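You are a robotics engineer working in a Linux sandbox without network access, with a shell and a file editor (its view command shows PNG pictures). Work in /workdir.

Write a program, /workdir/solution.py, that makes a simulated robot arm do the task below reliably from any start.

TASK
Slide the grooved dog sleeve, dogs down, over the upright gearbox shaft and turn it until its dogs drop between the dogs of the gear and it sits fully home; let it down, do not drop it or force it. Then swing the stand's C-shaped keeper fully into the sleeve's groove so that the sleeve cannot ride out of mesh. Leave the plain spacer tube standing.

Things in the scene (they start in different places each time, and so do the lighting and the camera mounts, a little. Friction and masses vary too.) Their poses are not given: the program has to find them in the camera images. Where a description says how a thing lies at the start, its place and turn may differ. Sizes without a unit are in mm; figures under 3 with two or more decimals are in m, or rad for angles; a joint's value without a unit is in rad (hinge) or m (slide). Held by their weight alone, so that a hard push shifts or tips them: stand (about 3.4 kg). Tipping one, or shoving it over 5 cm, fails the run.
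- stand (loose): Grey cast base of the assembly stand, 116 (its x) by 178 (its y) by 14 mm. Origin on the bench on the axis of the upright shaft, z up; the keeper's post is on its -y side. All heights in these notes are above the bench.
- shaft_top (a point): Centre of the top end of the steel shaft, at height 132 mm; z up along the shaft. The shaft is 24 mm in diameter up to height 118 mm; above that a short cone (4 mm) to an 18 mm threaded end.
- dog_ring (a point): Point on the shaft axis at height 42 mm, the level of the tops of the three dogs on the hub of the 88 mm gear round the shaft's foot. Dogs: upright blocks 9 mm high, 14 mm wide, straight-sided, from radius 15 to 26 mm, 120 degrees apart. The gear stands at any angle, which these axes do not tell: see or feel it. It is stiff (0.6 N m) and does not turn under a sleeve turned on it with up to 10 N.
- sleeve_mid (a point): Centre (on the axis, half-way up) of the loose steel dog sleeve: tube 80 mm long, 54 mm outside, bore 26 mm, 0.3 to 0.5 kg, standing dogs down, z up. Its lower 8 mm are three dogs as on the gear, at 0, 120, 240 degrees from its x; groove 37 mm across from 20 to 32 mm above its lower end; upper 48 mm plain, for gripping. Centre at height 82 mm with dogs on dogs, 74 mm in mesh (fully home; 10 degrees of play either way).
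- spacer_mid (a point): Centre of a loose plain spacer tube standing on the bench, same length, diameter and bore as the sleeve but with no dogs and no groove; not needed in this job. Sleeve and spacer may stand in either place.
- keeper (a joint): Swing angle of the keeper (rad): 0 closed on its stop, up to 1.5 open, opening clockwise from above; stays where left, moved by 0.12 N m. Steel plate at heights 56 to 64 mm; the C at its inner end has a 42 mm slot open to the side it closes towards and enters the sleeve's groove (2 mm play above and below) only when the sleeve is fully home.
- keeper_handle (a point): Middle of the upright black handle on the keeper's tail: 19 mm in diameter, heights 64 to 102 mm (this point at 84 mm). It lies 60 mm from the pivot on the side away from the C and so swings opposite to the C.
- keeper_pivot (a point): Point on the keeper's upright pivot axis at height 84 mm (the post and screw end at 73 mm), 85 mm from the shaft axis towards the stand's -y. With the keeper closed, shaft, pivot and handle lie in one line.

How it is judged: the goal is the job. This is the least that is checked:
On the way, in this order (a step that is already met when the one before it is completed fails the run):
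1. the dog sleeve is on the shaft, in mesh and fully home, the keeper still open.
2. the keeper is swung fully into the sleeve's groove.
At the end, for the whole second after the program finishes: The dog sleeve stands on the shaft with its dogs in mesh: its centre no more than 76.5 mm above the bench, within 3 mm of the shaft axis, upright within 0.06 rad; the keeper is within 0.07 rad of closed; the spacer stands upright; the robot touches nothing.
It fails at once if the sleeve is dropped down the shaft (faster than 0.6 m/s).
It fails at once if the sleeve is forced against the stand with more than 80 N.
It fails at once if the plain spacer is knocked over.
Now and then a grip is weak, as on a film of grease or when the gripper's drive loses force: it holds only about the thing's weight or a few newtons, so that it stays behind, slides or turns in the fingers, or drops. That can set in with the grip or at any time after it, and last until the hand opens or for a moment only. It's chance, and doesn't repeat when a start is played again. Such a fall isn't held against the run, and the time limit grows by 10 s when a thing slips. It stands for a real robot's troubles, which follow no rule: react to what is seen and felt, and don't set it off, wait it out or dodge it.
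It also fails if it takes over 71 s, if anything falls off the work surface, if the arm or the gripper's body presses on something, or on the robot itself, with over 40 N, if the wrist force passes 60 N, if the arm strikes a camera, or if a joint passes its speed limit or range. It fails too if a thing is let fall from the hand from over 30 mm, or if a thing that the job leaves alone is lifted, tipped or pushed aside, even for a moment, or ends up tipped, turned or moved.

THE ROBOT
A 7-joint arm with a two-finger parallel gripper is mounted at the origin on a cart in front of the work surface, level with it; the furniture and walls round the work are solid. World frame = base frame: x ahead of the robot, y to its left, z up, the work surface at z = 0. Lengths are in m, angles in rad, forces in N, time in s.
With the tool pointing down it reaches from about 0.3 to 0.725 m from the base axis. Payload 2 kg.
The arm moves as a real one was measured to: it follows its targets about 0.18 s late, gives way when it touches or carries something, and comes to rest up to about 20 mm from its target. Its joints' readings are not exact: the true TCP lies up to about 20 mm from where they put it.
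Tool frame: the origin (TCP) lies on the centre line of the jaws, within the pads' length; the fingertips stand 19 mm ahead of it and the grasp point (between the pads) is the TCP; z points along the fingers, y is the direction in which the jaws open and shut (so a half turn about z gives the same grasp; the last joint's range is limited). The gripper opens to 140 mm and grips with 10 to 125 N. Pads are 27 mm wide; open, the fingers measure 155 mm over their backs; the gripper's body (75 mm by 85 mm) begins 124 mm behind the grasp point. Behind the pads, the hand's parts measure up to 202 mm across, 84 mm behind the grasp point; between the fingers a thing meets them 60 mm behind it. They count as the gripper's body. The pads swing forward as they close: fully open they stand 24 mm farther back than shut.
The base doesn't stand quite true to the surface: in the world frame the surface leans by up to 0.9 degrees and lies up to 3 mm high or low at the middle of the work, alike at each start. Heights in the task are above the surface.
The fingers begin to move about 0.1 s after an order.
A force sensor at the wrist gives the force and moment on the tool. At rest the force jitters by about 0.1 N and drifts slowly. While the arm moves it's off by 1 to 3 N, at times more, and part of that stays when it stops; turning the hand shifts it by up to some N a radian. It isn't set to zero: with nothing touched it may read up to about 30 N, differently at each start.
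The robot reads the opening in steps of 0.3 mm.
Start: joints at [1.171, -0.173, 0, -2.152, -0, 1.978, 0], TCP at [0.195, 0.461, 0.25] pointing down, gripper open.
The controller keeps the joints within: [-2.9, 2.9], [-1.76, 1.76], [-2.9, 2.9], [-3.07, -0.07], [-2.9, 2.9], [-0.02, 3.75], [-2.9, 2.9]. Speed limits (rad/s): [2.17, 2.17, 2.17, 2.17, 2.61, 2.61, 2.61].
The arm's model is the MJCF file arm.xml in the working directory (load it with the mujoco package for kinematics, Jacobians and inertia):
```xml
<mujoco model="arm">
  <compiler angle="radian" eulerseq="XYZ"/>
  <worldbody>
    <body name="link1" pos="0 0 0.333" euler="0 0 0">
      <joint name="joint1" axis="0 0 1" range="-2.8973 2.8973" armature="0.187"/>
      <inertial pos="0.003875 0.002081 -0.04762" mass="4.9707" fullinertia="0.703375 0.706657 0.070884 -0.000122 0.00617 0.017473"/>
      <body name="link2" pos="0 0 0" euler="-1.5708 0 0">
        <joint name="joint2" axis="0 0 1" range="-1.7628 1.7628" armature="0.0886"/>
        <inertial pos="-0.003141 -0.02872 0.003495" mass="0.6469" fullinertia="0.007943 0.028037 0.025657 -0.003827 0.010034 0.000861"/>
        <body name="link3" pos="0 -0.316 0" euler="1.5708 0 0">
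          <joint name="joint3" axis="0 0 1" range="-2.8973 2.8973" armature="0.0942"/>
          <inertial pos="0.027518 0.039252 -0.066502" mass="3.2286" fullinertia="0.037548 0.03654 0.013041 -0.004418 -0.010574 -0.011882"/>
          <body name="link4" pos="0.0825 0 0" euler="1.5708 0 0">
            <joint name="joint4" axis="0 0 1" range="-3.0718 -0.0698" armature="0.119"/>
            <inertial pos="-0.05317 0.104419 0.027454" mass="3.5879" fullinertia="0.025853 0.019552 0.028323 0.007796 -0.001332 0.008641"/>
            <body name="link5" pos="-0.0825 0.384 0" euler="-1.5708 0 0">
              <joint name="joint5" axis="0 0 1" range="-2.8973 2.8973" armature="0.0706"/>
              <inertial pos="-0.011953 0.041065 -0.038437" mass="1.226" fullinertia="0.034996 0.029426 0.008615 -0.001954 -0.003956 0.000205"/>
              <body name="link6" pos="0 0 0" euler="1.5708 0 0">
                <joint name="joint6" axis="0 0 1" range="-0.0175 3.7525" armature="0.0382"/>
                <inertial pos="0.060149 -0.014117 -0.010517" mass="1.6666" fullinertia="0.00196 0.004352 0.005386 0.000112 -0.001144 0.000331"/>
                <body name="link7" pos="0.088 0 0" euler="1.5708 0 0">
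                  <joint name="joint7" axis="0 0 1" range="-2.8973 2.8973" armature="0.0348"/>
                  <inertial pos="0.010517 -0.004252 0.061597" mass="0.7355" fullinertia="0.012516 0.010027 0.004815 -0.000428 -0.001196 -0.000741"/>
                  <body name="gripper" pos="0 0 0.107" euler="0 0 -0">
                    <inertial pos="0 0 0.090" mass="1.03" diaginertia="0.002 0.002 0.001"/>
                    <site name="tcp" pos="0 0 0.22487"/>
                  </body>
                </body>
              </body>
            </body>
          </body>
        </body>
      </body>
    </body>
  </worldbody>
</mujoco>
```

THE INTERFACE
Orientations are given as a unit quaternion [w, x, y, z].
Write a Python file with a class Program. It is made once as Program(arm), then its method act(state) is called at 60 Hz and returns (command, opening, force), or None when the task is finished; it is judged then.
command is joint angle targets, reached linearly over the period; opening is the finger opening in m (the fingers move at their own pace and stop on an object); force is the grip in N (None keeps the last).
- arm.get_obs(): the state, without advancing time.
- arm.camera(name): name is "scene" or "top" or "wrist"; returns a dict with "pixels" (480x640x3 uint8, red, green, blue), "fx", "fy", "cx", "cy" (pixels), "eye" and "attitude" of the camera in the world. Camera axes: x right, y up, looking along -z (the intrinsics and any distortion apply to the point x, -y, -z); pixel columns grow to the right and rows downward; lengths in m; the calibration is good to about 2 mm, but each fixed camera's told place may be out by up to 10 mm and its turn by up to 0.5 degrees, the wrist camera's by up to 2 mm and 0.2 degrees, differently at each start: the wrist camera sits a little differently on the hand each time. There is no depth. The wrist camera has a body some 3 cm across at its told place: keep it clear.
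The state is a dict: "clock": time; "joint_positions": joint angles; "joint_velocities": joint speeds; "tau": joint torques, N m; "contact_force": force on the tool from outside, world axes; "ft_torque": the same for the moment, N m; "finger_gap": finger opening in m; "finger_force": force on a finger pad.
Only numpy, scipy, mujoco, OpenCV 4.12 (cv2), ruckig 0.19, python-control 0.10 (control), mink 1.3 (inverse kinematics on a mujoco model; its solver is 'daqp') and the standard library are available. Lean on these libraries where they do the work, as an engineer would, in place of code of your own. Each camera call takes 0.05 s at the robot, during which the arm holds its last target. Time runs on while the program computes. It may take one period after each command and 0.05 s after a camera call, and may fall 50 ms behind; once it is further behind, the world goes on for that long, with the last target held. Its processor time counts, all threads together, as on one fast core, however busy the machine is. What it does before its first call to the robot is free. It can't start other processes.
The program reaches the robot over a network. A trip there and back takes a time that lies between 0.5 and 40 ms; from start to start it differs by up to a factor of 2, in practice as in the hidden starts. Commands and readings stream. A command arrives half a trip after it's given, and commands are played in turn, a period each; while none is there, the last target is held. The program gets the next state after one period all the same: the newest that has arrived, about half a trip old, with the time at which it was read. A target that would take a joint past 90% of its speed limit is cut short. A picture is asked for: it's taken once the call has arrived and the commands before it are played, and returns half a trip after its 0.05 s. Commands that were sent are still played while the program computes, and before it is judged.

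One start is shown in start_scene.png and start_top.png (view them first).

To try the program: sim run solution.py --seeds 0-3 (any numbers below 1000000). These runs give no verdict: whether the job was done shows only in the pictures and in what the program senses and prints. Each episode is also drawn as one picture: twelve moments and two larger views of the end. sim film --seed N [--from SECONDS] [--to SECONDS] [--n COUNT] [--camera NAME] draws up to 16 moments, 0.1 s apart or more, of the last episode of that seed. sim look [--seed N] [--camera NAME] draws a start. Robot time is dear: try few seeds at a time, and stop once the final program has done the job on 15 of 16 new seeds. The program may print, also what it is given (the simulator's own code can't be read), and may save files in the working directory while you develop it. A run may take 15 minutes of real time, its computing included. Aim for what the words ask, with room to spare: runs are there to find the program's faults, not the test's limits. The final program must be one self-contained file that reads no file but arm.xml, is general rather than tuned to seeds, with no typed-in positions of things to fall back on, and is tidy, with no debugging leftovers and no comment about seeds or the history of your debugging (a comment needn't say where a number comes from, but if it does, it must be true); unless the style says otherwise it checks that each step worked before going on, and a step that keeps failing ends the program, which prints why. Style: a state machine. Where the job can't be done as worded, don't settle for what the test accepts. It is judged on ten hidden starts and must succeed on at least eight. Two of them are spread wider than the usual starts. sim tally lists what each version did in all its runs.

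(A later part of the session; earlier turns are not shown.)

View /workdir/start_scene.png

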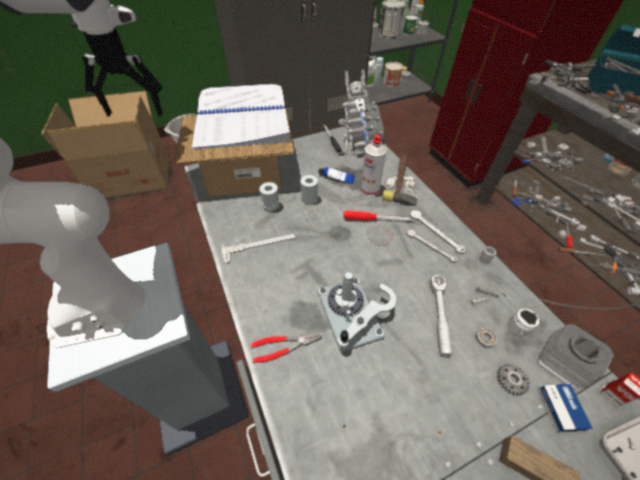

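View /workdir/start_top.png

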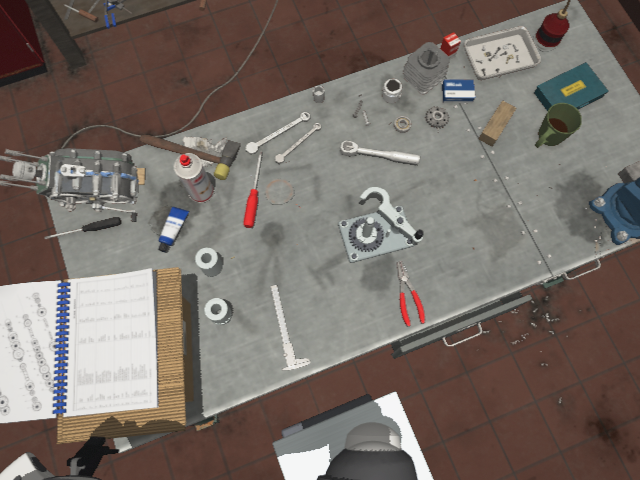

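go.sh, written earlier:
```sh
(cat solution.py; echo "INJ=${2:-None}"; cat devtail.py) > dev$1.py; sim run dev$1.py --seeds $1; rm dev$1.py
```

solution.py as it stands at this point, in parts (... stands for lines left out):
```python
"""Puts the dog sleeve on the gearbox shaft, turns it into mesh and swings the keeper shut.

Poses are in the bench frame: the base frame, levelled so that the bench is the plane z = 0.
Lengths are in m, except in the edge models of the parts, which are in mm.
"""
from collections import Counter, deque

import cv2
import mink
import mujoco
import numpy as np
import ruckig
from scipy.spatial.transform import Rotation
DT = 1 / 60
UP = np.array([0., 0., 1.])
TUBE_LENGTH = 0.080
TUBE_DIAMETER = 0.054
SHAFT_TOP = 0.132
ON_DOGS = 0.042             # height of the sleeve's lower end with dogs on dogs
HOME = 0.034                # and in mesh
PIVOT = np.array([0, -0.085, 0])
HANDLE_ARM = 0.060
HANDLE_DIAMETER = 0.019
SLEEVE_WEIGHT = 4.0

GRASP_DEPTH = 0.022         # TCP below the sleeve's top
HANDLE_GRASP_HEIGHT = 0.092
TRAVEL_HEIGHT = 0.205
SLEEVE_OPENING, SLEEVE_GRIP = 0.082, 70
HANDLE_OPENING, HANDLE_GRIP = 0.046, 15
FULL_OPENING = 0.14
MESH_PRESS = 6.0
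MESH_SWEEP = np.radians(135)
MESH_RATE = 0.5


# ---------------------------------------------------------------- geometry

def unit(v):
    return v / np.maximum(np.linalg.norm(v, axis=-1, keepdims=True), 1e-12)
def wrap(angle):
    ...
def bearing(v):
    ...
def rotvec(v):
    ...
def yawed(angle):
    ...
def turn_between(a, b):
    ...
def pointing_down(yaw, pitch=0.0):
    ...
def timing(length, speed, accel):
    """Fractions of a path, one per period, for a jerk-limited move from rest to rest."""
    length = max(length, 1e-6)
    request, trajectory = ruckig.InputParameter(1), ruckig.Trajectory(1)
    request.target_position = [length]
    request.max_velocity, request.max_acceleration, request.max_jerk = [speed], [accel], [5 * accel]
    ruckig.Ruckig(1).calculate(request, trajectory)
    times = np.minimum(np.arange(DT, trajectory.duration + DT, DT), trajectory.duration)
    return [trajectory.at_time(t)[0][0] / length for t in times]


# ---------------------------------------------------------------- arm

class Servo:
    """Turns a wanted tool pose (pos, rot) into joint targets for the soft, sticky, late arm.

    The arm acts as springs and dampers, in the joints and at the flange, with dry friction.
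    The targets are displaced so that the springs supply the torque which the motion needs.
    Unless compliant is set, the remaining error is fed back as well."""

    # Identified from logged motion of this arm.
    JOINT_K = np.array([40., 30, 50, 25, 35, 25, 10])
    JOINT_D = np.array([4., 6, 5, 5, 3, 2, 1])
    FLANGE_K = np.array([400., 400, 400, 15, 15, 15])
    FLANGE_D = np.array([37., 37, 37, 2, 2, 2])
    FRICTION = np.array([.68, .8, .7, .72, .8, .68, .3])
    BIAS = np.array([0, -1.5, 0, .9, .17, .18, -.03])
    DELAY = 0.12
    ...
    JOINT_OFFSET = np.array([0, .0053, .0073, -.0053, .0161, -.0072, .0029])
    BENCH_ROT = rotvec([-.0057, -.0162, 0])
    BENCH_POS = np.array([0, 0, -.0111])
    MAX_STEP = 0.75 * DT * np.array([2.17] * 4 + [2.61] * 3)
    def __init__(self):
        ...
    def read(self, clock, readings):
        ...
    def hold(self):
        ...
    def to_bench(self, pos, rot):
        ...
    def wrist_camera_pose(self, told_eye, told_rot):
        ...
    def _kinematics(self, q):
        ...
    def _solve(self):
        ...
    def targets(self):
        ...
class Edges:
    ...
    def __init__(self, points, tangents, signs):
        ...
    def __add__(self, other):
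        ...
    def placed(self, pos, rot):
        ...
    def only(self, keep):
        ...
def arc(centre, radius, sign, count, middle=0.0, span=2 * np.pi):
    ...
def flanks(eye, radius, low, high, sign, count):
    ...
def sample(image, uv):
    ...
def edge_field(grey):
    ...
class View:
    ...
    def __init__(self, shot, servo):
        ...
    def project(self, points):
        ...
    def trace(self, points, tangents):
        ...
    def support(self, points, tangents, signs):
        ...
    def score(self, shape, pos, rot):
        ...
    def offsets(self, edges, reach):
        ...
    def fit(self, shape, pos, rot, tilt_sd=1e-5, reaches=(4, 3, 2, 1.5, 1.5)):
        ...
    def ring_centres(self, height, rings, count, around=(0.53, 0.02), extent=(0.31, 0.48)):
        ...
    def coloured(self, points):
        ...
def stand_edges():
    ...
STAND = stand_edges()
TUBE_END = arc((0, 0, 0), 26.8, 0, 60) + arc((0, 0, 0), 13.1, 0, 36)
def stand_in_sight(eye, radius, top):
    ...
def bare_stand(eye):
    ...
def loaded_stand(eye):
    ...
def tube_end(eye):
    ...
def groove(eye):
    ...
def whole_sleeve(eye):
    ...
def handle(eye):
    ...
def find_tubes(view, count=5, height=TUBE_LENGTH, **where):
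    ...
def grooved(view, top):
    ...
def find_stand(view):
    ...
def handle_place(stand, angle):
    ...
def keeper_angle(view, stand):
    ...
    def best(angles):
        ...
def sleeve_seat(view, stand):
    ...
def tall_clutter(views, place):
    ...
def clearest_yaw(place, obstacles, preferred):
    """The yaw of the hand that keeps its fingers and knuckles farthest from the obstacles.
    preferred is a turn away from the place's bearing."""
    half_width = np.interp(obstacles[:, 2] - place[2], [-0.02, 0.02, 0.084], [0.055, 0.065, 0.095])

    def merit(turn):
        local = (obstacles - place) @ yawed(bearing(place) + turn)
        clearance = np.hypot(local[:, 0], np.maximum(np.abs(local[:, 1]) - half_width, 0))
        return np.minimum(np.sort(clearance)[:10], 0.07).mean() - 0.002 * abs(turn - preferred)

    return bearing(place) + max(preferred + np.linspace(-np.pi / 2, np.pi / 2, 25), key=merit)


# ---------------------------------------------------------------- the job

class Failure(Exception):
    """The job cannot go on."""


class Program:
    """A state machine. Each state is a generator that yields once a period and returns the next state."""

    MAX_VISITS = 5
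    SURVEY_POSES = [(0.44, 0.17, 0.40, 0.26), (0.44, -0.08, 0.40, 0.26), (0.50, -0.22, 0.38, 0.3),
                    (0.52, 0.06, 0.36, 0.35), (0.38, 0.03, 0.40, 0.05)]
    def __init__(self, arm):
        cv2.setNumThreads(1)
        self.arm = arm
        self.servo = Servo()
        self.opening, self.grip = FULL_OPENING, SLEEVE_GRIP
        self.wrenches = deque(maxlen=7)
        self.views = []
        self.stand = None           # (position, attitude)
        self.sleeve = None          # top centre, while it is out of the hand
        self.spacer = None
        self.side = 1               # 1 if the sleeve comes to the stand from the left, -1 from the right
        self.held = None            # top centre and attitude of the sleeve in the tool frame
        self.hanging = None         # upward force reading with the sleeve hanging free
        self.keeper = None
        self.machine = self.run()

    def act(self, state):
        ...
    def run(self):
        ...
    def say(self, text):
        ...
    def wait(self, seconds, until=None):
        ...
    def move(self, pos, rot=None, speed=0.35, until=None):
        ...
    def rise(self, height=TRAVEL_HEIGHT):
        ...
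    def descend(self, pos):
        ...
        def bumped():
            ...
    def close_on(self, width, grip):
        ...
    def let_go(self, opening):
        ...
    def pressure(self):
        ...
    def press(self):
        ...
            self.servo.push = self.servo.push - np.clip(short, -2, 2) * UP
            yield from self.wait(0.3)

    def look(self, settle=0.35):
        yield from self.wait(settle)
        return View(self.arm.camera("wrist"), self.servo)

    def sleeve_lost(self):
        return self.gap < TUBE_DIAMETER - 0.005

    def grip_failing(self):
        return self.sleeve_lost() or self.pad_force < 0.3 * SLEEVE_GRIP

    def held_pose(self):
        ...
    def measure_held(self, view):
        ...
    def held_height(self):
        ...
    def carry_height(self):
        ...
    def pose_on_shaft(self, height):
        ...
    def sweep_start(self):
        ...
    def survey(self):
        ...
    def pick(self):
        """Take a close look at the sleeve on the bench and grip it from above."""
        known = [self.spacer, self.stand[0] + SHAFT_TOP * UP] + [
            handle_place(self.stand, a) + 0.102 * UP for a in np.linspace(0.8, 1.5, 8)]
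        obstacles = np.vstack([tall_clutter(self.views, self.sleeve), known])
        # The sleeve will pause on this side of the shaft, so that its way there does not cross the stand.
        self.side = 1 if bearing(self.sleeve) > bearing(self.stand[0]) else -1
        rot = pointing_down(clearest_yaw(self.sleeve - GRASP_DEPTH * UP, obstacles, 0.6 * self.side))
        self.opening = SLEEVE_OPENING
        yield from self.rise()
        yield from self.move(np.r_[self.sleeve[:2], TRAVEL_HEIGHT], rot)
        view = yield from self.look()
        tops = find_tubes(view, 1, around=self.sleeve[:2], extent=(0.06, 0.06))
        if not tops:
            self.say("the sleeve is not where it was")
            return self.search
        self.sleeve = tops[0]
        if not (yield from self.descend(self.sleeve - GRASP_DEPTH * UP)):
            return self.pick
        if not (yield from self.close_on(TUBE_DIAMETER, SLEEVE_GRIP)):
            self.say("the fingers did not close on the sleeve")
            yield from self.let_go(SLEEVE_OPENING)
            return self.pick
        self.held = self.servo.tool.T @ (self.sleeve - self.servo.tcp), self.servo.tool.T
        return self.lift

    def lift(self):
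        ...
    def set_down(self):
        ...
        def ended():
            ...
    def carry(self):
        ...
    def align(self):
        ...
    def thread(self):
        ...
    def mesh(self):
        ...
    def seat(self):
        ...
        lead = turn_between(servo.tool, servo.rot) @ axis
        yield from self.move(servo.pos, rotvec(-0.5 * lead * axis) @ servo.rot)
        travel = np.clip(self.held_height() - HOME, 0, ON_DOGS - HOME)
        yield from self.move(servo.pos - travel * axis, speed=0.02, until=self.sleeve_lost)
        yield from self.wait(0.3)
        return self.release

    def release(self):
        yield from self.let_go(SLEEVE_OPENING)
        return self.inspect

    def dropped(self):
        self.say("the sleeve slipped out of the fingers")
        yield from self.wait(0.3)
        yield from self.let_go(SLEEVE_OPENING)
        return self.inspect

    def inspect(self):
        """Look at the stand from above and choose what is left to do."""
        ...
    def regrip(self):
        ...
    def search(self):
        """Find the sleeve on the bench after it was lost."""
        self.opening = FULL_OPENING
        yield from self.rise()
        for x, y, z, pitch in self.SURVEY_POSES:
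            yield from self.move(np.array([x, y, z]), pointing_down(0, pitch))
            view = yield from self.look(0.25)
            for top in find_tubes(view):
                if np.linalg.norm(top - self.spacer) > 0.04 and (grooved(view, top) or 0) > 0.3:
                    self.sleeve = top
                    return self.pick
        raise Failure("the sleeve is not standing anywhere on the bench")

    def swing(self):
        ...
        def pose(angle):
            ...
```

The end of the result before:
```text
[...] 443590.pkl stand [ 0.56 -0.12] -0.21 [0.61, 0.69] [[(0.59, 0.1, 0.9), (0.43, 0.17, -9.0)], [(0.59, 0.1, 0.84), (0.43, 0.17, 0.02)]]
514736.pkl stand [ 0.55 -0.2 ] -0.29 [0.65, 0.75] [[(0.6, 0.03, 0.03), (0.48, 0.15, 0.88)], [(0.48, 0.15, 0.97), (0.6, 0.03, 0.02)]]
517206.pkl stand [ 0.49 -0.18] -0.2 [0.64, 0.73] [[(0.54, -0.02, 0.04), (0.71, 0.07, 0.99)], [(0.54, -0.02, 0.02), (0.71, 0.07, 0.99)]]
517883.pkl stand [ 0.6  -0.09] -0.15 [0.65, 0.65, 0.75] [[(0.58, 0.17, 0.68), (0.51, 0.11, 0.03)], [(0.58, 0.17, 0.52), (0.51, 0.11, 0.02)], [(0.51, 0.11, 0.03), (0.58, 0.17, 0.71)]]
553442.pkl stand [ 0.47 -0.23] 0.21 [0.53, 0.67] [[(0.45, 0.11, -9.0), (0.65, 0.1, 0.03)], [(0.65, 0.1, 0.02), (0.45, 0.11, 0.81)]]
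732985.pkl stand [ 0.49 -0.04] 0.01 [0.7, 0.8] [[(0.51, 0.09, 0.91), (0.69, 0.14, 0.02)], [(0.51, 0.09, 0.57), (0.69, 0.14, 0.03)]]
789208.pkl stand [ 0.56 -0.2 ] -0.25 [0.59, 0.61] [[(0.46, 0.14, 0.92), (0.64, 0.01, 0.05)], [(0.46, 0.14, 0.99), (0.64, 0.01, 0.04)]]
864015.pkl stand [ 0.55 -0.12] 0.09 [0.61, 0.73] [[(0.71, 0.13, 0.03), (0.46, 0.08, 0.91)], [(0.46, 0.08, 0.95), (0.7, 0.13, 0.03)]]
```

```bash
cd /workdir; python3 - <<'E'
s=open('solution.py').read()
def rep(a,b):
    global s
    assert s.count(a)==1,a
    s=s.replace(a,b)
rep('''        known = [self.spacer, self.stand[0] + SHAFT_TOP * UP] + [
            handle_place(self.stand, a) + 0.102 * UP for a in np.linspace(0.8, 1.5, 8)]
        obstacles = np.vstack([tall_clutter(self.views, self.sleeve), known])
''','''        obstacles = np.vstack([tall_clutter(self.views, self.sleeve), self.spacer + TUBE_END.points,
                               self.stand[0] + arc((0, 0, 132), 12, 0, 24).points])
''')
rep("        if not tops:\n","        if not tops or self.is_spacer(tops[0]):\n")
rep("if np.linalg.norm(top - self.spacer) > 0.04 and (grooved","if not self.is_spacer(top) and (grooved")
rep('''    def sleeve_lost(self):''','''    def is_spacer(self, top):
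        return np.linalg.norm(top - self.spacer) < 0.04

    def sleeve_lost(self):''')
open('solution.py','w').write(s)
E
(sh go.sh 23 "('lift',1.45,.3,.06)" > o1 2>&1; sh go.sh 24 "('carry',0.35,.3,.06)" >o2 2>&1;  sh go.sh 25 "('thread',1.1,.3,.06)" >o3 2>&1); cat o1 o2 o3
```

```text
seed 23: ran (40.85 s, 0.21 s of it while the program computed)
  peaks (forces smoothed over 0.04 s; joint_speed as a share of its limit): {'wrist_N': 6.14, 'joint_speed': 0.67}
  printed:
    [ 10.5 s] the grip failed as the sleeve was lifted
    [ 29.7 s] sleeve's centre at 74.9 mm, keeper at 1.117 rad
    [ 39.4 s] sleeve's centre at 74.1 mm, keeper at -0.000 rad
    [ 39.4 s] done: the sleeve is home and the keeper is shut
    d/r_1799222138404.pkl survey@0.0 pick@4.0 lift@8.8 set_down@10.5 pick@11.7 lift@15.7 carry@17.7 align@18.9 thread@20.5 mesh@24.2 seat@26.2 release@27.0 inspect@27.4 swing@29.7 inspect@36.2
seed 23 drawn, picture: /workdir/pics/film_26_23.png
1 run
seed 24: ran (25.26 s, 0.19 s of it while the program computed)
  peaks (forces smoothed over 0.04 s; joint_speed as a share of its limit): {'wrist_N': 6.3, 'joint_speed': 0.48}
  printed:
    [ 11.8 s] the sleeve slipped out of the fingers
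    [ 23.6 s] giving up: the sleeve is not standing anywhere on the bench
    d/r_1799222231434.pkl survey@0.0 pick@4.0 lift@9.0 carry@10.9 dropped@11.8 inspect@12.7 search@14.6
seed 24 drawn, picture: /workdir/pics/film_27_24.png
1 run
seed 25: ran (30.4 s, 0.22 s of it while the program computed)
  peaks (forces smoothed over 0.04 s; joint_speed as a share of its limit): {'wrist_N': 6.21, 'joint_speed': 0.67}
  printed:
    [ 15.6 s] the sleeve slipped out of the fingers
    [ 19.2 s] sleeve's centre at 75.0 mm, keeper at 1.058 rad
    [ 29.0 s] sleeve's centre at 75.0 mm, keeper at 0.004 rad
    [ 29.0 s] done: the sleeve is home and the keeper is shut
    d/r_1799222288906.pkl survey@0.0 pick@4.0 lift@8.9 carry@10.9 align@12.2 thread@13.7 dropped@15.6 inspect@16.6 swing@19.2 inspect@25.7
seed 25 drawn, picture: /workdir/pics/film_28_25.png
1 run
```

```bash
cd /workdir; python3 pr.py d/r_1799222231434.pkl >/dev/null
```

View /workdir/m.png

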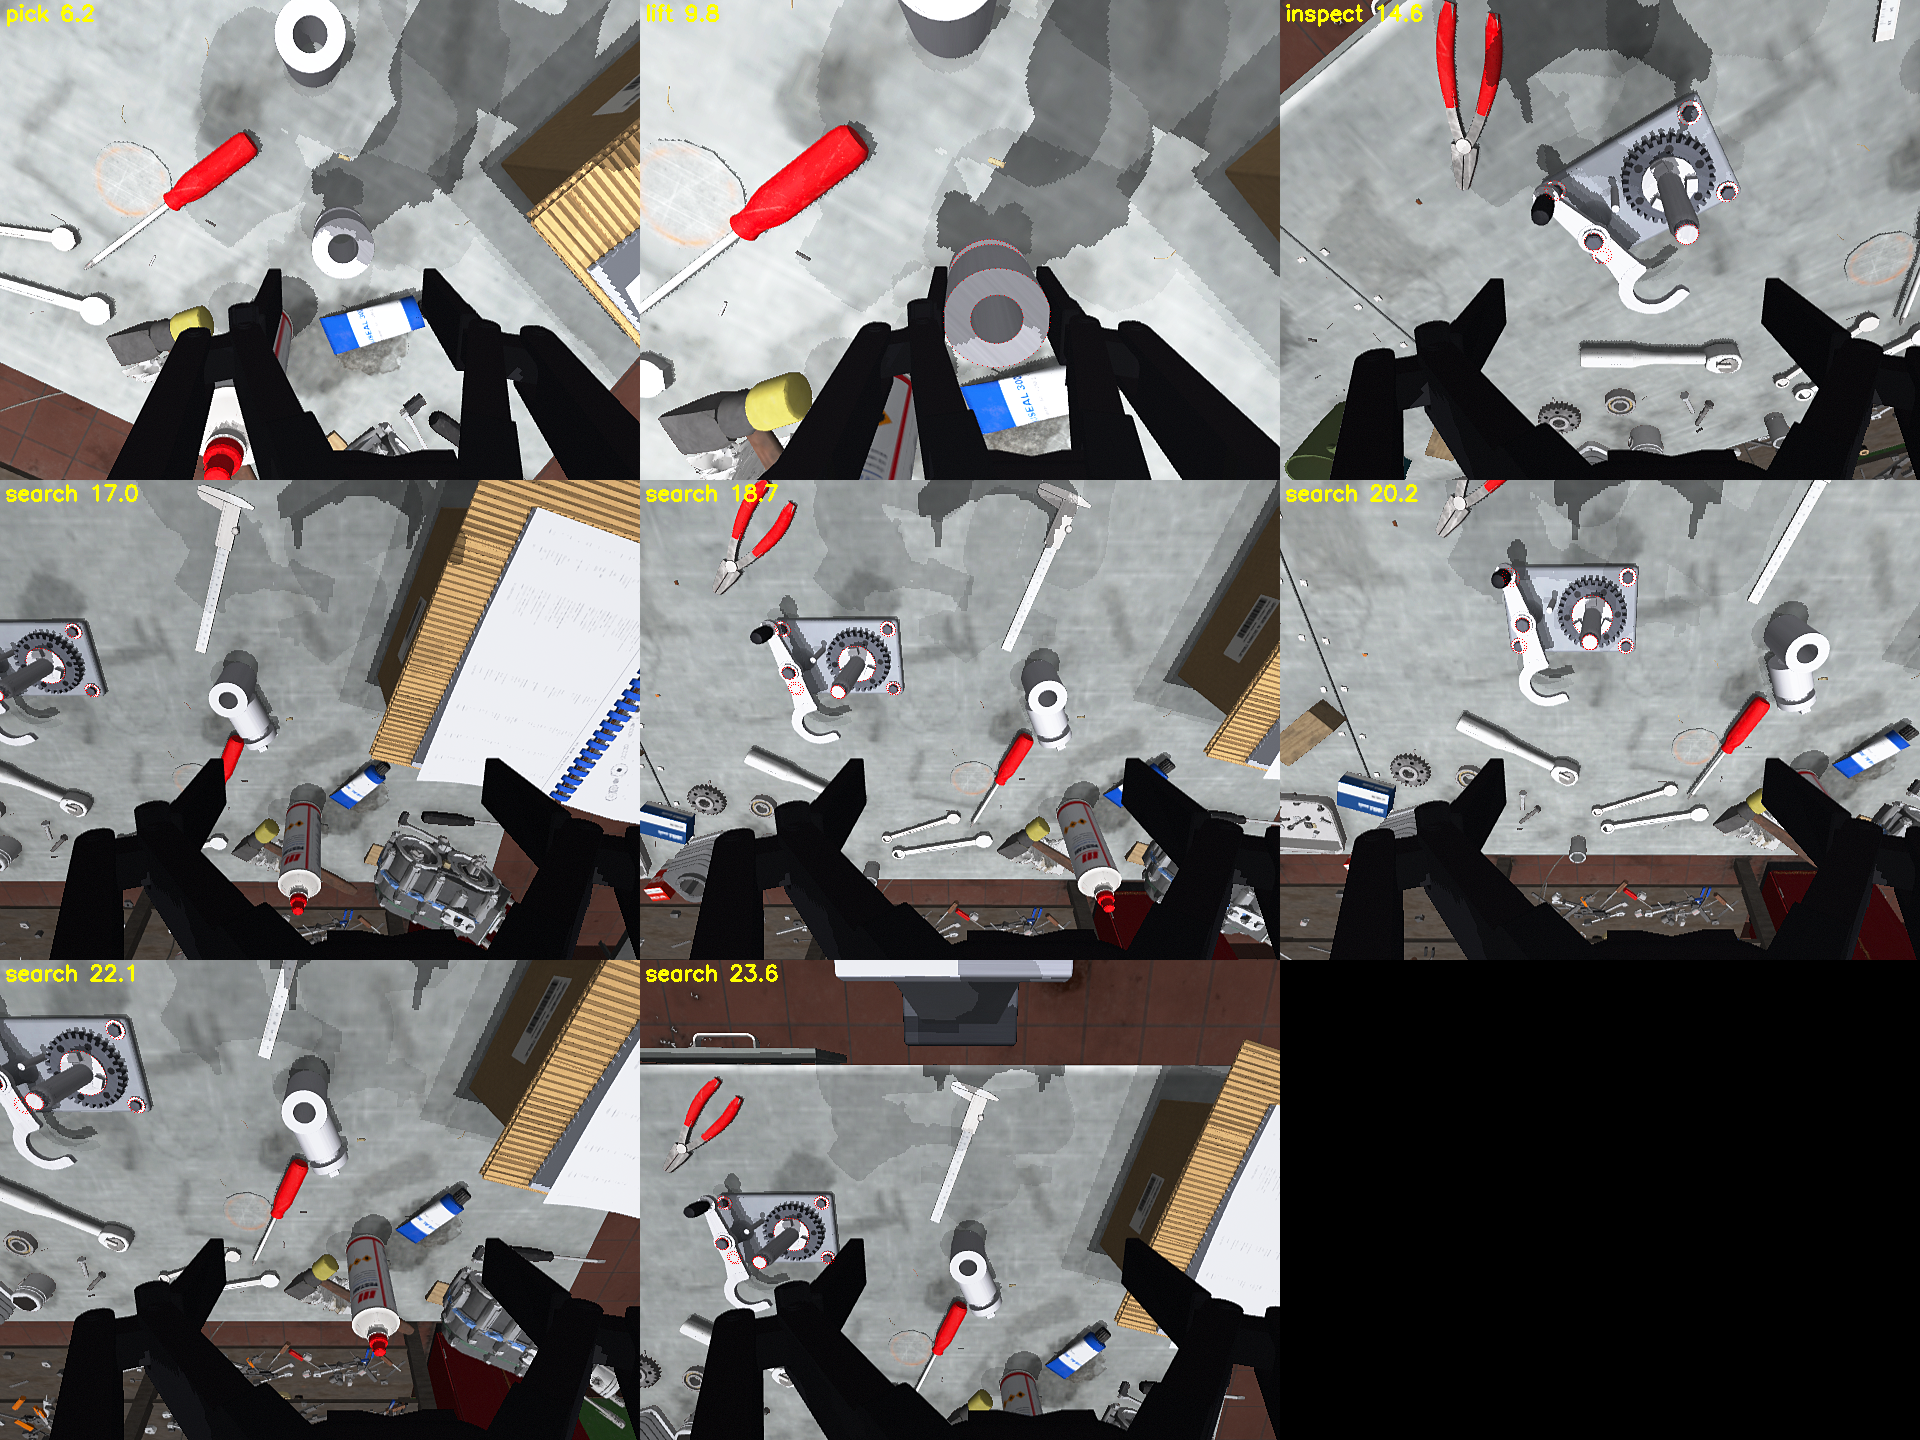

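```bash
cd /workdir; python3 - <<'E'
s=open('solution.py').read()
def rep(a,b):
    global s
    assert s.count(a)==1,a
    s=s.replace(a,b)
rep("# Identified from logged motion of this arm.","# Round figures that fit logged motion of this arm; the friction is set a little low on purpose.")
rep("Lengths are in m, except in the edge models of the parts, which are in mm.","Lengths are in m, except that arc() and flanks(), which draw the parts' edges, take mm.")
rep("    SURVEY_POSES = [","    # Poses of the hand (x, y, z, pitch) from which the wrist camera looks over the bench.\n    SURVEY_POSES = [")
rep("MESH_PRESS = 6.0","MESH_PRESS = 6.0            # N on the dogs while turning")
rep("MESH_RATE = 0.5","MESH_RATE = 0.5             # rad/s")
rep("SLEEVE_WEIGHT = 4.0","SLEEVE_WEIGHT = 4.0         # N, the middle of its range")
rep('''        self.servo = Servo()
''','''        self.servo = Servo()
        self.gap = self.pad_force = self.force = self.moment = None
''')
rep('''    def release(self):
''','''    def release(self):
        """Let go of the sleeve, which now rests on the gear."""
''')
rep('''    def dropped(self):
''','''    def dropped(self):
        """Open the empty hand, then find out where the sleeve went."""
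''')
rep('"the sleeve is not standing anywhere on the bench"','"the sleeve is not seen upright on the bench; it has probably fallen over"')
open('solution.py','w').write(s)
E
python3 -m pyflakes solution.py 2>&1 | head; awk 'length>120' solution.py; sed -n '/^class Failure/,$p' solution.py; sim run solution.py --seeds 100-107 | grep -v drawn
```

```text
class Failure(Exception):
    """The job cannot go on."""


class Program:
    """A state machine. Each state is a generator that yields once a period and returns the next state."""

    MAX_VISITS = 5
    # Poses of the hand (x, y, z, pitch) from which the wrist camera looks over the bench.
    SURVEY_POSES = [(0.44, 0.17, 0.40, 0.26), (0.44, -0.08, 0.40, 0.26), (0.50, -0.22, 0.38, 0.3),
                    (0.52, 0.06, 0.36, 0.35), (0.38, 0.03, 0.40, 0.05)]

    def __init__(self, arm):
        cv2.setNumThreads(1)
        self.arm = arm
        self.servo = Servo()
        self.gap = self.pad_force = self.force = self.moment = None
        self.opening, self.grip = FULL_OPENING, SLEEVE_GRIP
        self.wrenches = deque(maxlen=7)
        self.views = []
        self.stand = None           # (position, attitude)
        self.sleeve = None          # top centre, while it is out of the hand
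        self.spacer = None
        self.side = 1               # 1 if the sleeve comes to the stand from the left, -1 from the right
        self.held = None            # top centre and attitude of the sleeve in the tool frame
        self.hanging = None         # upward force reading with the sleeve hanging free
        self.keeper = None
        self.machine = self.run()

    def act(self, state):
        self.gap, self.pad_force = state["finger_gap"], state["finger_force"]
        self.wrenches.append(np.r_[state["contact_force"], state["ft_torque"]])
        self.force, self.moment = np.split(np.median(self.wrenches, axis=0), 2)
        self.servo.read(state["clock"], np.array(state["joint_positions"]))
        try:
            next(self.machine)
        except StopIteration:
            return None
        return self.servo.targets(), self.opening, self.grip

    def run(self):
        state, visits = self.survey, Counter()
        try:
            while state is not None:
                visits[state.__name__] += 1
                if visits[state.__name__] > self.MAX_VISITS * (2 if state == self.inspect else 1):
                    raise Failure(f"step '{state.__name__}' keeps failing")
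                state = yield from state()
            self.say("done: the sleeve is home and the keeper is shut")
        except Failure as why:
            self.say(f"giving up: {why}")
            self.servo.hold()
            yield from self.wait(0.3)

    def say(self, text):
        print(f"[{self.servo.clock:5.1f} s] {text}")

    # ------------------------------------------------------------ motion and sensing

    def wait(self, seconds, until=None):
        for _ in range(round(seconds / DT)):
            if until and until():
                return True
            yield
        return False

    def move(self, pos, rot=None, speed=0.35, until=None):
        """Move in a straight line; returns True if until() cut it short.
        The hand turns whichever way keeps the last joint within its range."""
        servo = self.servo
        pos0, rot0 = servo.pos, servo.rot
        rot = rot0 if rot is None else rot
        yaw0, yaw1 = (bearing(p) + wrap(bearing(r[:, 1]) + np.pi / 2 - bearing(p))
                      for p, r in ((pos0, rot0), (pos, rot)))
        lean = turn_between(rot0, yawed(yaw0 - yaw1) @ rot)
        length = max(np.linalg.norm(pos - pos0), 0.25 * abs(yaw1 - yaw0), 0.4 * np.linalg.norm(lean))
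        for u in timing(length, speed, 0.7):
            if until and until():
                return True
            servo.pos = pos0 + u * (pos - pos0)
            servo.rot = yawed(u * (yaw1 - yaw0)) @ rotvec(u * lean) @ rot0
            yield
        return False

    def rise(self, height=TRAVEL_HEIGHT):
        if self.servo.pos[2] < height - 0.002:
            yield from self.move(np.r_[self.servo.pos[:2], height], speed=0.25)

    def descend(self, pos):
        """Bring the open hand down; if it meets something, go back up and return False."""
        start, rest = self.servo.pos, self.force

        def bumped():
            return np.linalg.norm(self.force - rest) > 8

        if (yield from self.move(pos, speed=0.12, until=bumped)) or (yield from self.wait(0.35, bumped)):
            self.say("the hand met something on its way down")
            self.servo.hold()
            yield from self.move(start, speed=0.15)
            return False
        return True

    def close_on(self, width, grip):
        """Close the fingers; returns whether they hold something of this width."""
        self.servo.compliant = True
        self.opening, self.grip = 0.0, grip
        yield from self.wait(0.7)
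        self.servo.hold()
        return abs(self.gap - width) < 0.004

    def let_go(self, opening):
        self.servo.hold()
        self.servo.push = np.zeros(3)
        self.servo.compliant = True
        yield from self.wait(0.15)
        self.opening = opening
        yield from self.wait(1.0, lambda: self.gap > opening - 0.003)
        self.servo.hold()
        self.servo.compliant = False
        self.held = None

    def pressure(self):
        """Upward force on the hand, beyond that with the sleeve hanging free."""
        return self.force[2] - self.hanging

    def press(self):
        """Lean on the sleeve until the wrist feels the meshing force."""
        for _ in range(3):
            short = MESH_PRESS - self.pressure()
            if abs(short) < 0.8 or self.sleeve_lost():
                return
            self.servo.push = self.servo.push - np.clip(short, -2, 2) * UP
            yield from self.wait(0.3)

    def look(self, settle=0.35):
        yield from self.wait(settle)
        return View(self.arm.camera("wrist"), self.servo)

    def is_spacer(self, top):
        return np.linalg.norm(top - self.spacer) < 0.04

    def sleeve_lost(self):
        return self.gap < TUBE_DIAMETER - 0.005

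    def grip_failing(self):
        return self.sleeve_lost() or self.pad_force < 0.3 * SLEEVE_GRIP

    def held_pose(self):
        """Top centre and attitude of the sleeve in the hand."""
        return self.servo.tcp + self.servo.tool @ self.held[0], self.servo.tool @ self.held[1]

    def measure_held(self, view):
        """Find the sleeve in the hand anew; returns how far it has shifted, or None if it is not seen."""
        top, rot = self.held_pose()
        starts = [top - slide * rot[:, 2] for slide in np.arange(-0.012, 0.04, 0.003)]
        start = max(starts, key=lambda p: view.score(tube_end, p, rot))
        start = view.fit(tube_end, start, rot, reaches=(7, 5, 3))[0]
        found, rot, score = view.fit(whole_sleeve, start, rot, tilt_sd=0.02)
        if score < 0.35:
            return None
        self.held = self.servo.tool.T @ (found - self.servo.tcp), self.servo.tool.T @ rot
        return np.linalg.norm(found - top)

    def held_height(self):
        """Height of the held sleeve's lower end above the stand's origin."""
        pos, rot = self.stand
        return rot[:, 2] @ (self.held_pose()[0] - pos) - TUBE_LENGTH

    def carry_height(self):
        """Height of the TCP at which the held sleeve clears the shaft."""
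        return SHAFT_TOP + 0.016 + TUBE_LENGTH + self.held[0][2]

    def pose_on_shaft(self, height):
        """The tool pose that has the held sleeve on the shaft's axis with its lower end at a height."""
        pos, axis = self.stand[0], self.stand[1][:, 2]
        rot = rotvec(np.cross(self.servo.rot @ self.held[1][:, 2], axis)) @ self.servo.rot
        return pos + (height + TUBE_LENGTH) * axis - rot @ self.held[0], rot

    def sweep_start(self):
        """The hand's attitude at the stand that leaves the last joint room for the meshing sweep."""
        return pointing_down(bearing(self.stand[0]) + self.side * 1.3)

    # ------------------------------------------------------------ states

    def survey(self):
        """Look over the bench until the stand and both tubes are found and the tubes are told apart."""
        stands, tubes = [], []
        for x, y, z, pitch in self.SURVEY_POSES:
            yield from self.move(np.array([x, y, z]), pointing_down(0, pitch))
            view = yield from self.look(0.25)
            self.views.append(view)
            stands.append(find_stand(view))
            for top in find_tubes(view):
                tube = next((t for t in tubes if np.linalg.norm(t["top"] - top) < 0.03), None)
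                if tube is None:
                    tubes.append(tube := {"top": top, "groove": []})
                if (evidence := grooved(view, top)) is not None:
                    tube["groove"].append(evidence)
            pos, rot, score = max(stands, key=lambda fit: fit[2])
            judged = sorted((t for t in tubes if t["groove"]), key=lambda t: -np.mean(t["groove"]))
            if len(self.views) < 2 or score < 0.5 or len(judged) < 2:
                continue
            if np.mean(judged[0]["groove"]) > np.mean(judged[1]["groove"]) + 0.2:
                self.stand, self.sleeve, self.spacer = (pos, rot), judged[0]["top"], judged[1]["top"]
                return self.pick
        raise Failure("the stand, the sleeve and the spacer were not all made out")

    def pick(self):
        """Take a close look at the sleeve on the bench and grip it from above."""
        obstacles = np.vstack([tall_clutter(self.views, self.sleeve), self.spacer + TUBE_END.points,
                               self.stand[0] + arc((0, 0, 132), 12, 0, 24).points])
        # The sleeve will pause on this side of the shaft, so that its way there does not cross the stand.
        self.side = 1 if bearing(self.sleeve) > bearing(self.stand[0]) else -1
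        rot = pointing_down(clearest_yaw(self.sleeve - GRASP_DEPTH * UP, obstacles, 0.6 * self.side))
        self.opening = SLEEVE_OPENING
        yield from self.rise()
        yield from self.move(np.r_[self.sleeve[:2], TRAVEL_HEIGHT], rot)
        view = yield from self.look()
        tops = find_tubes(view, 1, around=self.sleeve[:2], extent=(0.06, 0.06))
        if not tops or self.is_spacer(tops[0]):
            self.say("the sleeve is not where it was")
            return self.search
        self.sleeve = tops[0]
        if not (yield from self.descend(self.sleeve - GRASP_DEPTH * UP)):
            return self.pick
        if not (yield from self.close_on(TUBE_DIAMETER, SLEEVE_GRIP)):
            self.say("the fingers did not close on the sleeve")
            yield from self.let_go(SLEEVE_OPENING)
            return self.pick
        self.held = self.servo.tool.T @ (self.sleeve - self.servo.tcp), self.servo.tool.T
        return self.lift

    def lift(self):
        """Lift the sleeve a little, see that it has come along, and lift it on."""
        servo, start = self.servo, self.servo.pos
        servo.compliant, servo.push = False, SLEEVE_WEIGHT * UP
        yield from self.move(start + 0.018 * UP, speed=0.1)
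        shift = self.measure_held((yield from self.look(0.25)))
        if shift is not None and shift < 0.005:
            yield from self.move(np.r_[start[:2], self.carry_height()], speed=0.3, until=self.grip_failing)
            if not self.grip_failing():
                return self.carry
        self.say("the grip failed as the sleeve was lifted")
        return self.set_down

    def set_down(self):
        """Put the sleeve back where it stood, in order to take a new grip."""
        servo = self.servo
        yield from self.wait(0.15)
        place, rest = self.sleeve - servo.rot @ self.held[0], self.force

        def ended():
            return self.sleeve_lost() or (servo.tcp[2] < place[2] + 0.03 and self.force[2] - rest[2] > 8)

        yield from self.move(place - 0.002 * UP, speed=0.12, until=ended)
        yield from self.wait(0.3)
        yield from self.let_go(SLEEVE_OPENING)
        return self.pick

    def carry(self):
        """Bring the sleeve to beside the shaft's end, where the camera sees both."""
        rot = self.sweep_start()
        beside = np.r_[(self.stand[0] + 0.055 * rot[:, 0])[:2], self.carry_height()]
        yield from self.move(beside, rot, speed=0.3, until=self.sleeve_lost)
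        return self.dropped if self.sleeve_lost() else self.align

    def align(self):
        """Measure the sleeve and the shaft in one picture and put the one over the other."""
        view = yield from self.look()
        if self.sleeve_lost():
            return self.dropped
        pos, rot, score = view.fit(bare_stand, *self.stand, tilt_sd=0.003, reaches=(8, 6, 4, 3, 2, 1.5))
        if score < 0.4 or self.measure_held(view) is None:
            self.say("the shaft or the sleeve in the hand was not made out")
            yield from self.move(self.servo.pos + 0.008 * (UP + self.servo.rot[:, 0]))
            return self.align
        self.stand = pos, rot
        if self.held_height() < SHAFT_TOP + 0.008:
            yield from self.move(self.servo.pos + (SHAFT_TOP + 0.012 - self.held_height()) * UP)
        yield from self.move(*self.pose_on_shaft(SHAFT_TOP + 0.01), speed=0.15, until=self.sleeve_lost)
        yield from self.wait(0.35, self.sleeve_lost)
        return self.dropped if self.sleeve_lost() else self.thread

    def thread(self):
        """Let the sleeve down the shaft until it rests on the dogs or between them."""
        servo, axis = self.servo, self.stand[1][:, 2]
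        self.hanging = self.force[2]
        while self.pressure() < MESH_PRESS and not self.sleeve_lost():
            height = self.held_height()
            ordered = height + axis @ (servo.pos - servo.tcp)
            if height < HOME - 0.004 or ordered < HOME - 0.025:
                self.say("the hand slid down the sleeve")
                return self.release
            servo.compliant = height < SHAFT_TOP - 0.022
            speed = np.interp(ordered, [ON_DOGS + 0.002, ON_DOGS + 0.025, 0.1, 0.11], [0.018, 0.05, 0.05, 0.03])
            servo.pos = servo.pos - speed * DT * axis
            yield
        servo.compliant = True
        yield from self.wait(0.3)
        yield from self.press()
        view = yield from self.look(0)
        if self.sleeve_lost():
            return self.dropped
        self.measure_held(view)
        height = self.held_height()
        if height < (HOME + ON_DOGS) / 2:
            return self.seat
        if height < ON_DOGS + 0.004:
            return self.mesh
        self.say(f"the sleeve stopped at {1000 * height:.0f} mm; trying again")
        servo.hold()
        servo.push = SLEEVE_WEIGHT * UP
        yield from self.move(servo.pos + (self.carry_height() - servo.pos[2]) * axis, speed=0.08,
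                             until=self.sleeve_lost)
        servo.compliant = False
        return self.dropped if self.sleeve_lost() else self.carry

    def mesh(self):
        """Turn the lightly pressed sleeve about its axis until its dogs drop in."""
        servo, axis = self.servo, self.stand[1][:, 2]
        highest, twists = self.held_height(), deque(maxlen=12)
        for _ in range(round(MESH_SWEEP / MESH_RATE / DT)):
            if self.sleeve_lost():
                return self.dropped
            height = self.held_height()
            twists.append(self.moment[2])
            if height < highest - 0.002 or np.ptp(twists) > 0.35:
                return self.seat
            servo.push = servo.push + 2.5 * DT * (self.pressure() - np.clip(self.pressure(), 4, MESH_PRESS + 1)) * UP
            highest += np.clip(height - highest, -0.001 * DT, np.inf)
            turn = rotvec(-self.side * MESH_RATE * DT * axis)
            arm = servo.rot @ self.held[0]
            servo.pos, servo.rot = servo.pos + arm - turn @ arm, turn @ servo.rot
            yield
        self.say("the dogs did not drop in")
        return self.release

    def seat(self):
        """Stop turning and press the sleeve home."""
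        servo, axis = self.servo, self.stand[1][:, 2]
        lead = turn_between(servo.tool, servo.rot) @ axis
        yield from self.move(servo.pos, rotvec(-0.5 * lead * axis) @ servo.rot)
        travel = np.clip(self.held_height() - HOME, 0, ON_DOGS - HOME)
        yield from self.move(servo.pos - travel * axis, speed=0.02, until=self.sleeve_lost)
        yield from self.wait(0.3)
        return self.release

    def release(self):
        """Let go of the sleeve, which now rests on the gear."""
        yield from self.let_go(SLEEVE_OPENING)
        return self.inspect

    def dropped(self):
        """Open the empty hand, then find out where the sleeve went."""
        self.say("the sleeve slipped out of the fingers")
        yield from self.wait(0.3)
        yield from self.let_go(SLEEVE_OPENING)
        return self.inspect

    def inspect(self):
        """Look at the stand from above and choose what is left to do."""
        yield from self.rise(TRAVEL_HEIGHT - 0.03)
        self.opening = FULL_OPENING
        middle = self.stand[0] + self.stand[1] @ (0.6 * PIVOT)
        for turn in (0, 0.8, -0.8):
            rot = pointing_down(bearing(middle) + turn, 0.3)
            yield from self.move(np.r_[(middle - 0.035 * rot[:, 0])[:2], TRAVEL_HEIGHT + 0.015], rot)
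            view = yield from self.look(0.3)
            *stand, score = view.fit(loaded_stand, *self.stand, tilt_sd=0.002, reaches=(10, 7, 4, 3, 2, 1.5))
            self.keeper = keeper_angle(view, stand)
            if score > 0.3 and self.keeper is not None:
                break
        else:
            raise Failure("the stand or its keeper was not made out")
        self.stand = tuple(stand)
        height = sleeve_seat(view, self.stand)
        if height is None:
            return self.search
        self.say(f"sleeve's centre at {1000 * (height + TUBE_LENGTH / 2):.1f} mm, keeper at {self.keeper:.3f} rad")
        if height > (HOME + ON_DOGS) / 2:
            self.sleeve = self.stand[0] + (height + TUBE_LENGTH) * self.stand[1][:, 2]
            return self.regrip
        return None if self.keeper < 0.035 else self.swing

    def regrip(self):
        """Take hold of the sleeve on the shaft and press it on the dogs."""
        servo = self.servo
        self.opening = SLEEVE_OPENING
        yield from self.move(self.sleeve + 0.055 * UP, self.sweep_start())
        if not (yield from self.descend(self.sleeve - GRASP_DEPTH * UP)):
            return self.inspect
        self.hanging = self.force[2] - SLEEVE_WEIGHT
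        if not (yield from self.close_on(TUBE_DIAMETER, SLEEVE_GRIP)):
            return self.release
        self.held = servo.tool.T @ (self.sleeve - servo.tcp), servo.tool.T @ self.stand[1]
        yield from self.move(servo.pos - 0.004 * UP, speed=0.02)
        yield from self.wait(0.25)
        yield from self.press()
        return self.mesh

    def search(self):
        """Find the sleeve on the bench after it was lost."""
        self.opening = FULL_OPENING
        yield from self.rise()
        for x, y, z, pitch in self.SURVEY_POSES:
            yield from self.move(np.array([x, y, z]), pointing_down(0, pitch))
            view = yield from self.look(0.25)
            for top in find_tubes(view):
                if not self.is_spacer(top) and (grooved(view, top) or 0) > 0.3:
                    self.sleeve = top
                    return self.pick
        raise Failure("the sleeve is not seen upright on the bench; it has probably fallen over")

    def swing(self):
        """Take the keeper by its handle and lead it round to its stop."""
        servo, start = self.servo, self.keeper
        yaw = bearing(self.stand[1][:, 1])
        if abs(wrap(yaw - start / 2 - bearing(self.stand[0]))) > np.pi / 2:
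            yaw += np.pi

        def pose(angle):
            return handle_place(self.stand, angle) + HANDLE_GRASP_HEIGHT * UP, pointing_down(yaw - angle)

        self.opening = HANDLE_OPENING
        pos, rot = pose(start)
        yield from self.move(pos + 0.07 * UP, rot)
        if not (yield from self.descend(pos)):
            return self.inspect
        if (yield from self.close_on(HANDLE_DIAMETER, HANDLE_GRIP)):
            servo.compliant = False
            rest = self.force
            shift = servo.pos - pos
            end = -0.04
            for u in timing(start - end, 0.7, 1.2):
                pos, servo.rot = pose(start + u * (end - start))
                servo.pos = pos + (1 - u) * shift
                if np.linalg.norm(self.force - rest) > 12:
                    self.say("the keeper resists")
                    break
                yield
            yield from self.wait(0.35)
        yield from self.let_go(HANDLE_OPENING)
        return self.inspect
seed 100: ran (35.56 s, 0.22 s of it while the program computed)
  peaks (forces smoothed over 0.04 s; joint_speed as a share of its limit): {'wrist_N': 7.14, 'joint_speed': 0.66}
  printed:
    [ 24.6 s] sleeve's centre at 73.7 mm, keeper at 1.242 rad
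    [ 34.1 s] sleeve's centre at 73.8 mm, keeper at -0.000 rad
    [ 34.1 s] done: the sleeve is home and the keeper is shut
seed 101: ran (33.98 s, 0.31 s of it while the program computed)
  peaks (forces smoothed over 0.04 s; joint_speed as a share of its limit): {'wrist_N': 6.2, 'joint_speed': 0.69}
  printed:
    [ 22.2 s] sleeve's centre at 73.9 mm, keeper at 1.363 rad
    [ 32.6 s] sleeve's centre at 73.8 mm, keeper at -0.000 rad
    [ 32.6 s] done: the sleeve is home and the keeper is shut
seed 102: ran (35.69 s, 0.27 s of it while the program computed)
  peaks (forces smoothed over 0.04 s; joint_speed as a share of its limit): {'wrist_N': 10.82, 'joint_speed': 0.71}
  printed:
    [ 24.4 s] sleeve's centre at 74.9 mm, keeper at 1.371 rad
    [ 34.3 s] sleeve's centre at 74.1 mm, keeper at -0.004 rad
    [ 34.3 s] done: the sleeve is home and the keeper is shut
seed 103: ran (33.57 s, 0.28 s of it while the program computed)
  peaks (forces smoothed over 0.04 s; joint_speed as a share of its limit): {'wrist_N': 7.23, 'joint_speed': 0.65}
  printed:
    [ 21.9 s] sleeve's centre at 74.7 mm, keeper at 1.121 rad
    [ 32.2 s] sleeve's centre at 74.3 mm, keeper at -0.004 rad
    [ 32.2 s] done: the sleeve is home and the keeper is shut
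seed 104: ran (34.94 s, 0.18 s of it while the program computed)
  peaks (forces smoothed over 0.04 s; joint_speed as a share of its limit): {'wrist_N': 8.1, 'joint_speed': 0.7}
  printed:
    [ 23.9 s] sleeve's centre at 74.8 mm, keeper at 1.088 rad
    [ 33.5 s] sleeve's centre at 74.6 mm, keeper at -0.000 rad
    [ 33.5 s] done: the sleeve is home and the keeper is shut
seed 105: ran (36.53 s, 0.17 s of it while the program computed)
  peaks (forces smoothed over 0.04 s; joint_speed as a share of its limit): {'wrist_N': 7.12, 'joint_speed': 0.68}
  printed:
    [ 25.1 s] sleeve's centre at 74.5 mm, keeper at 1.129 rad
    [ 35.1 s] sleeve's centre at 73.7 mm, keeper at -0.004 rad
    [ 35.1 s] done: the sleeve is home and the keeper is shut
seed 106: ran (34.74 s, 0.2 s of it while the program computed)
  peaks (forces smoothed over 0.04 s; joint_speed as a share of its limit): {'wrist_N': 8.25, 'joint_speed': 0.65}
  printed:
    [ 23.4 s] sleeve's centre at 74.0 mm, keeper at 1.117 rad
    [ 33.3 s] sleeve's centre at 73.8 mm, keeper at -0.000 rad
    [ 33.3 s] done: the sleeve is home and the keeper is shut
seed 107: ran (35.39 s, 0.27 s of it while the program computed)
  peaks (forces smoothed over 0.04 s; joint_speed as a share of its limit): {'wrist_N': 7.04, 'joint_speed': 0.66}
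  printed:
    [ 24.0 s] sleeve's centre at 74.4 mm, keeper at 1.279 rad
    [ 34.0 s] sleeve's centre at 74.1 mm, keeper at -0.000 rad
    [ 34.0 s] done: the sleeve is home and the keeper is shut
8 run
```

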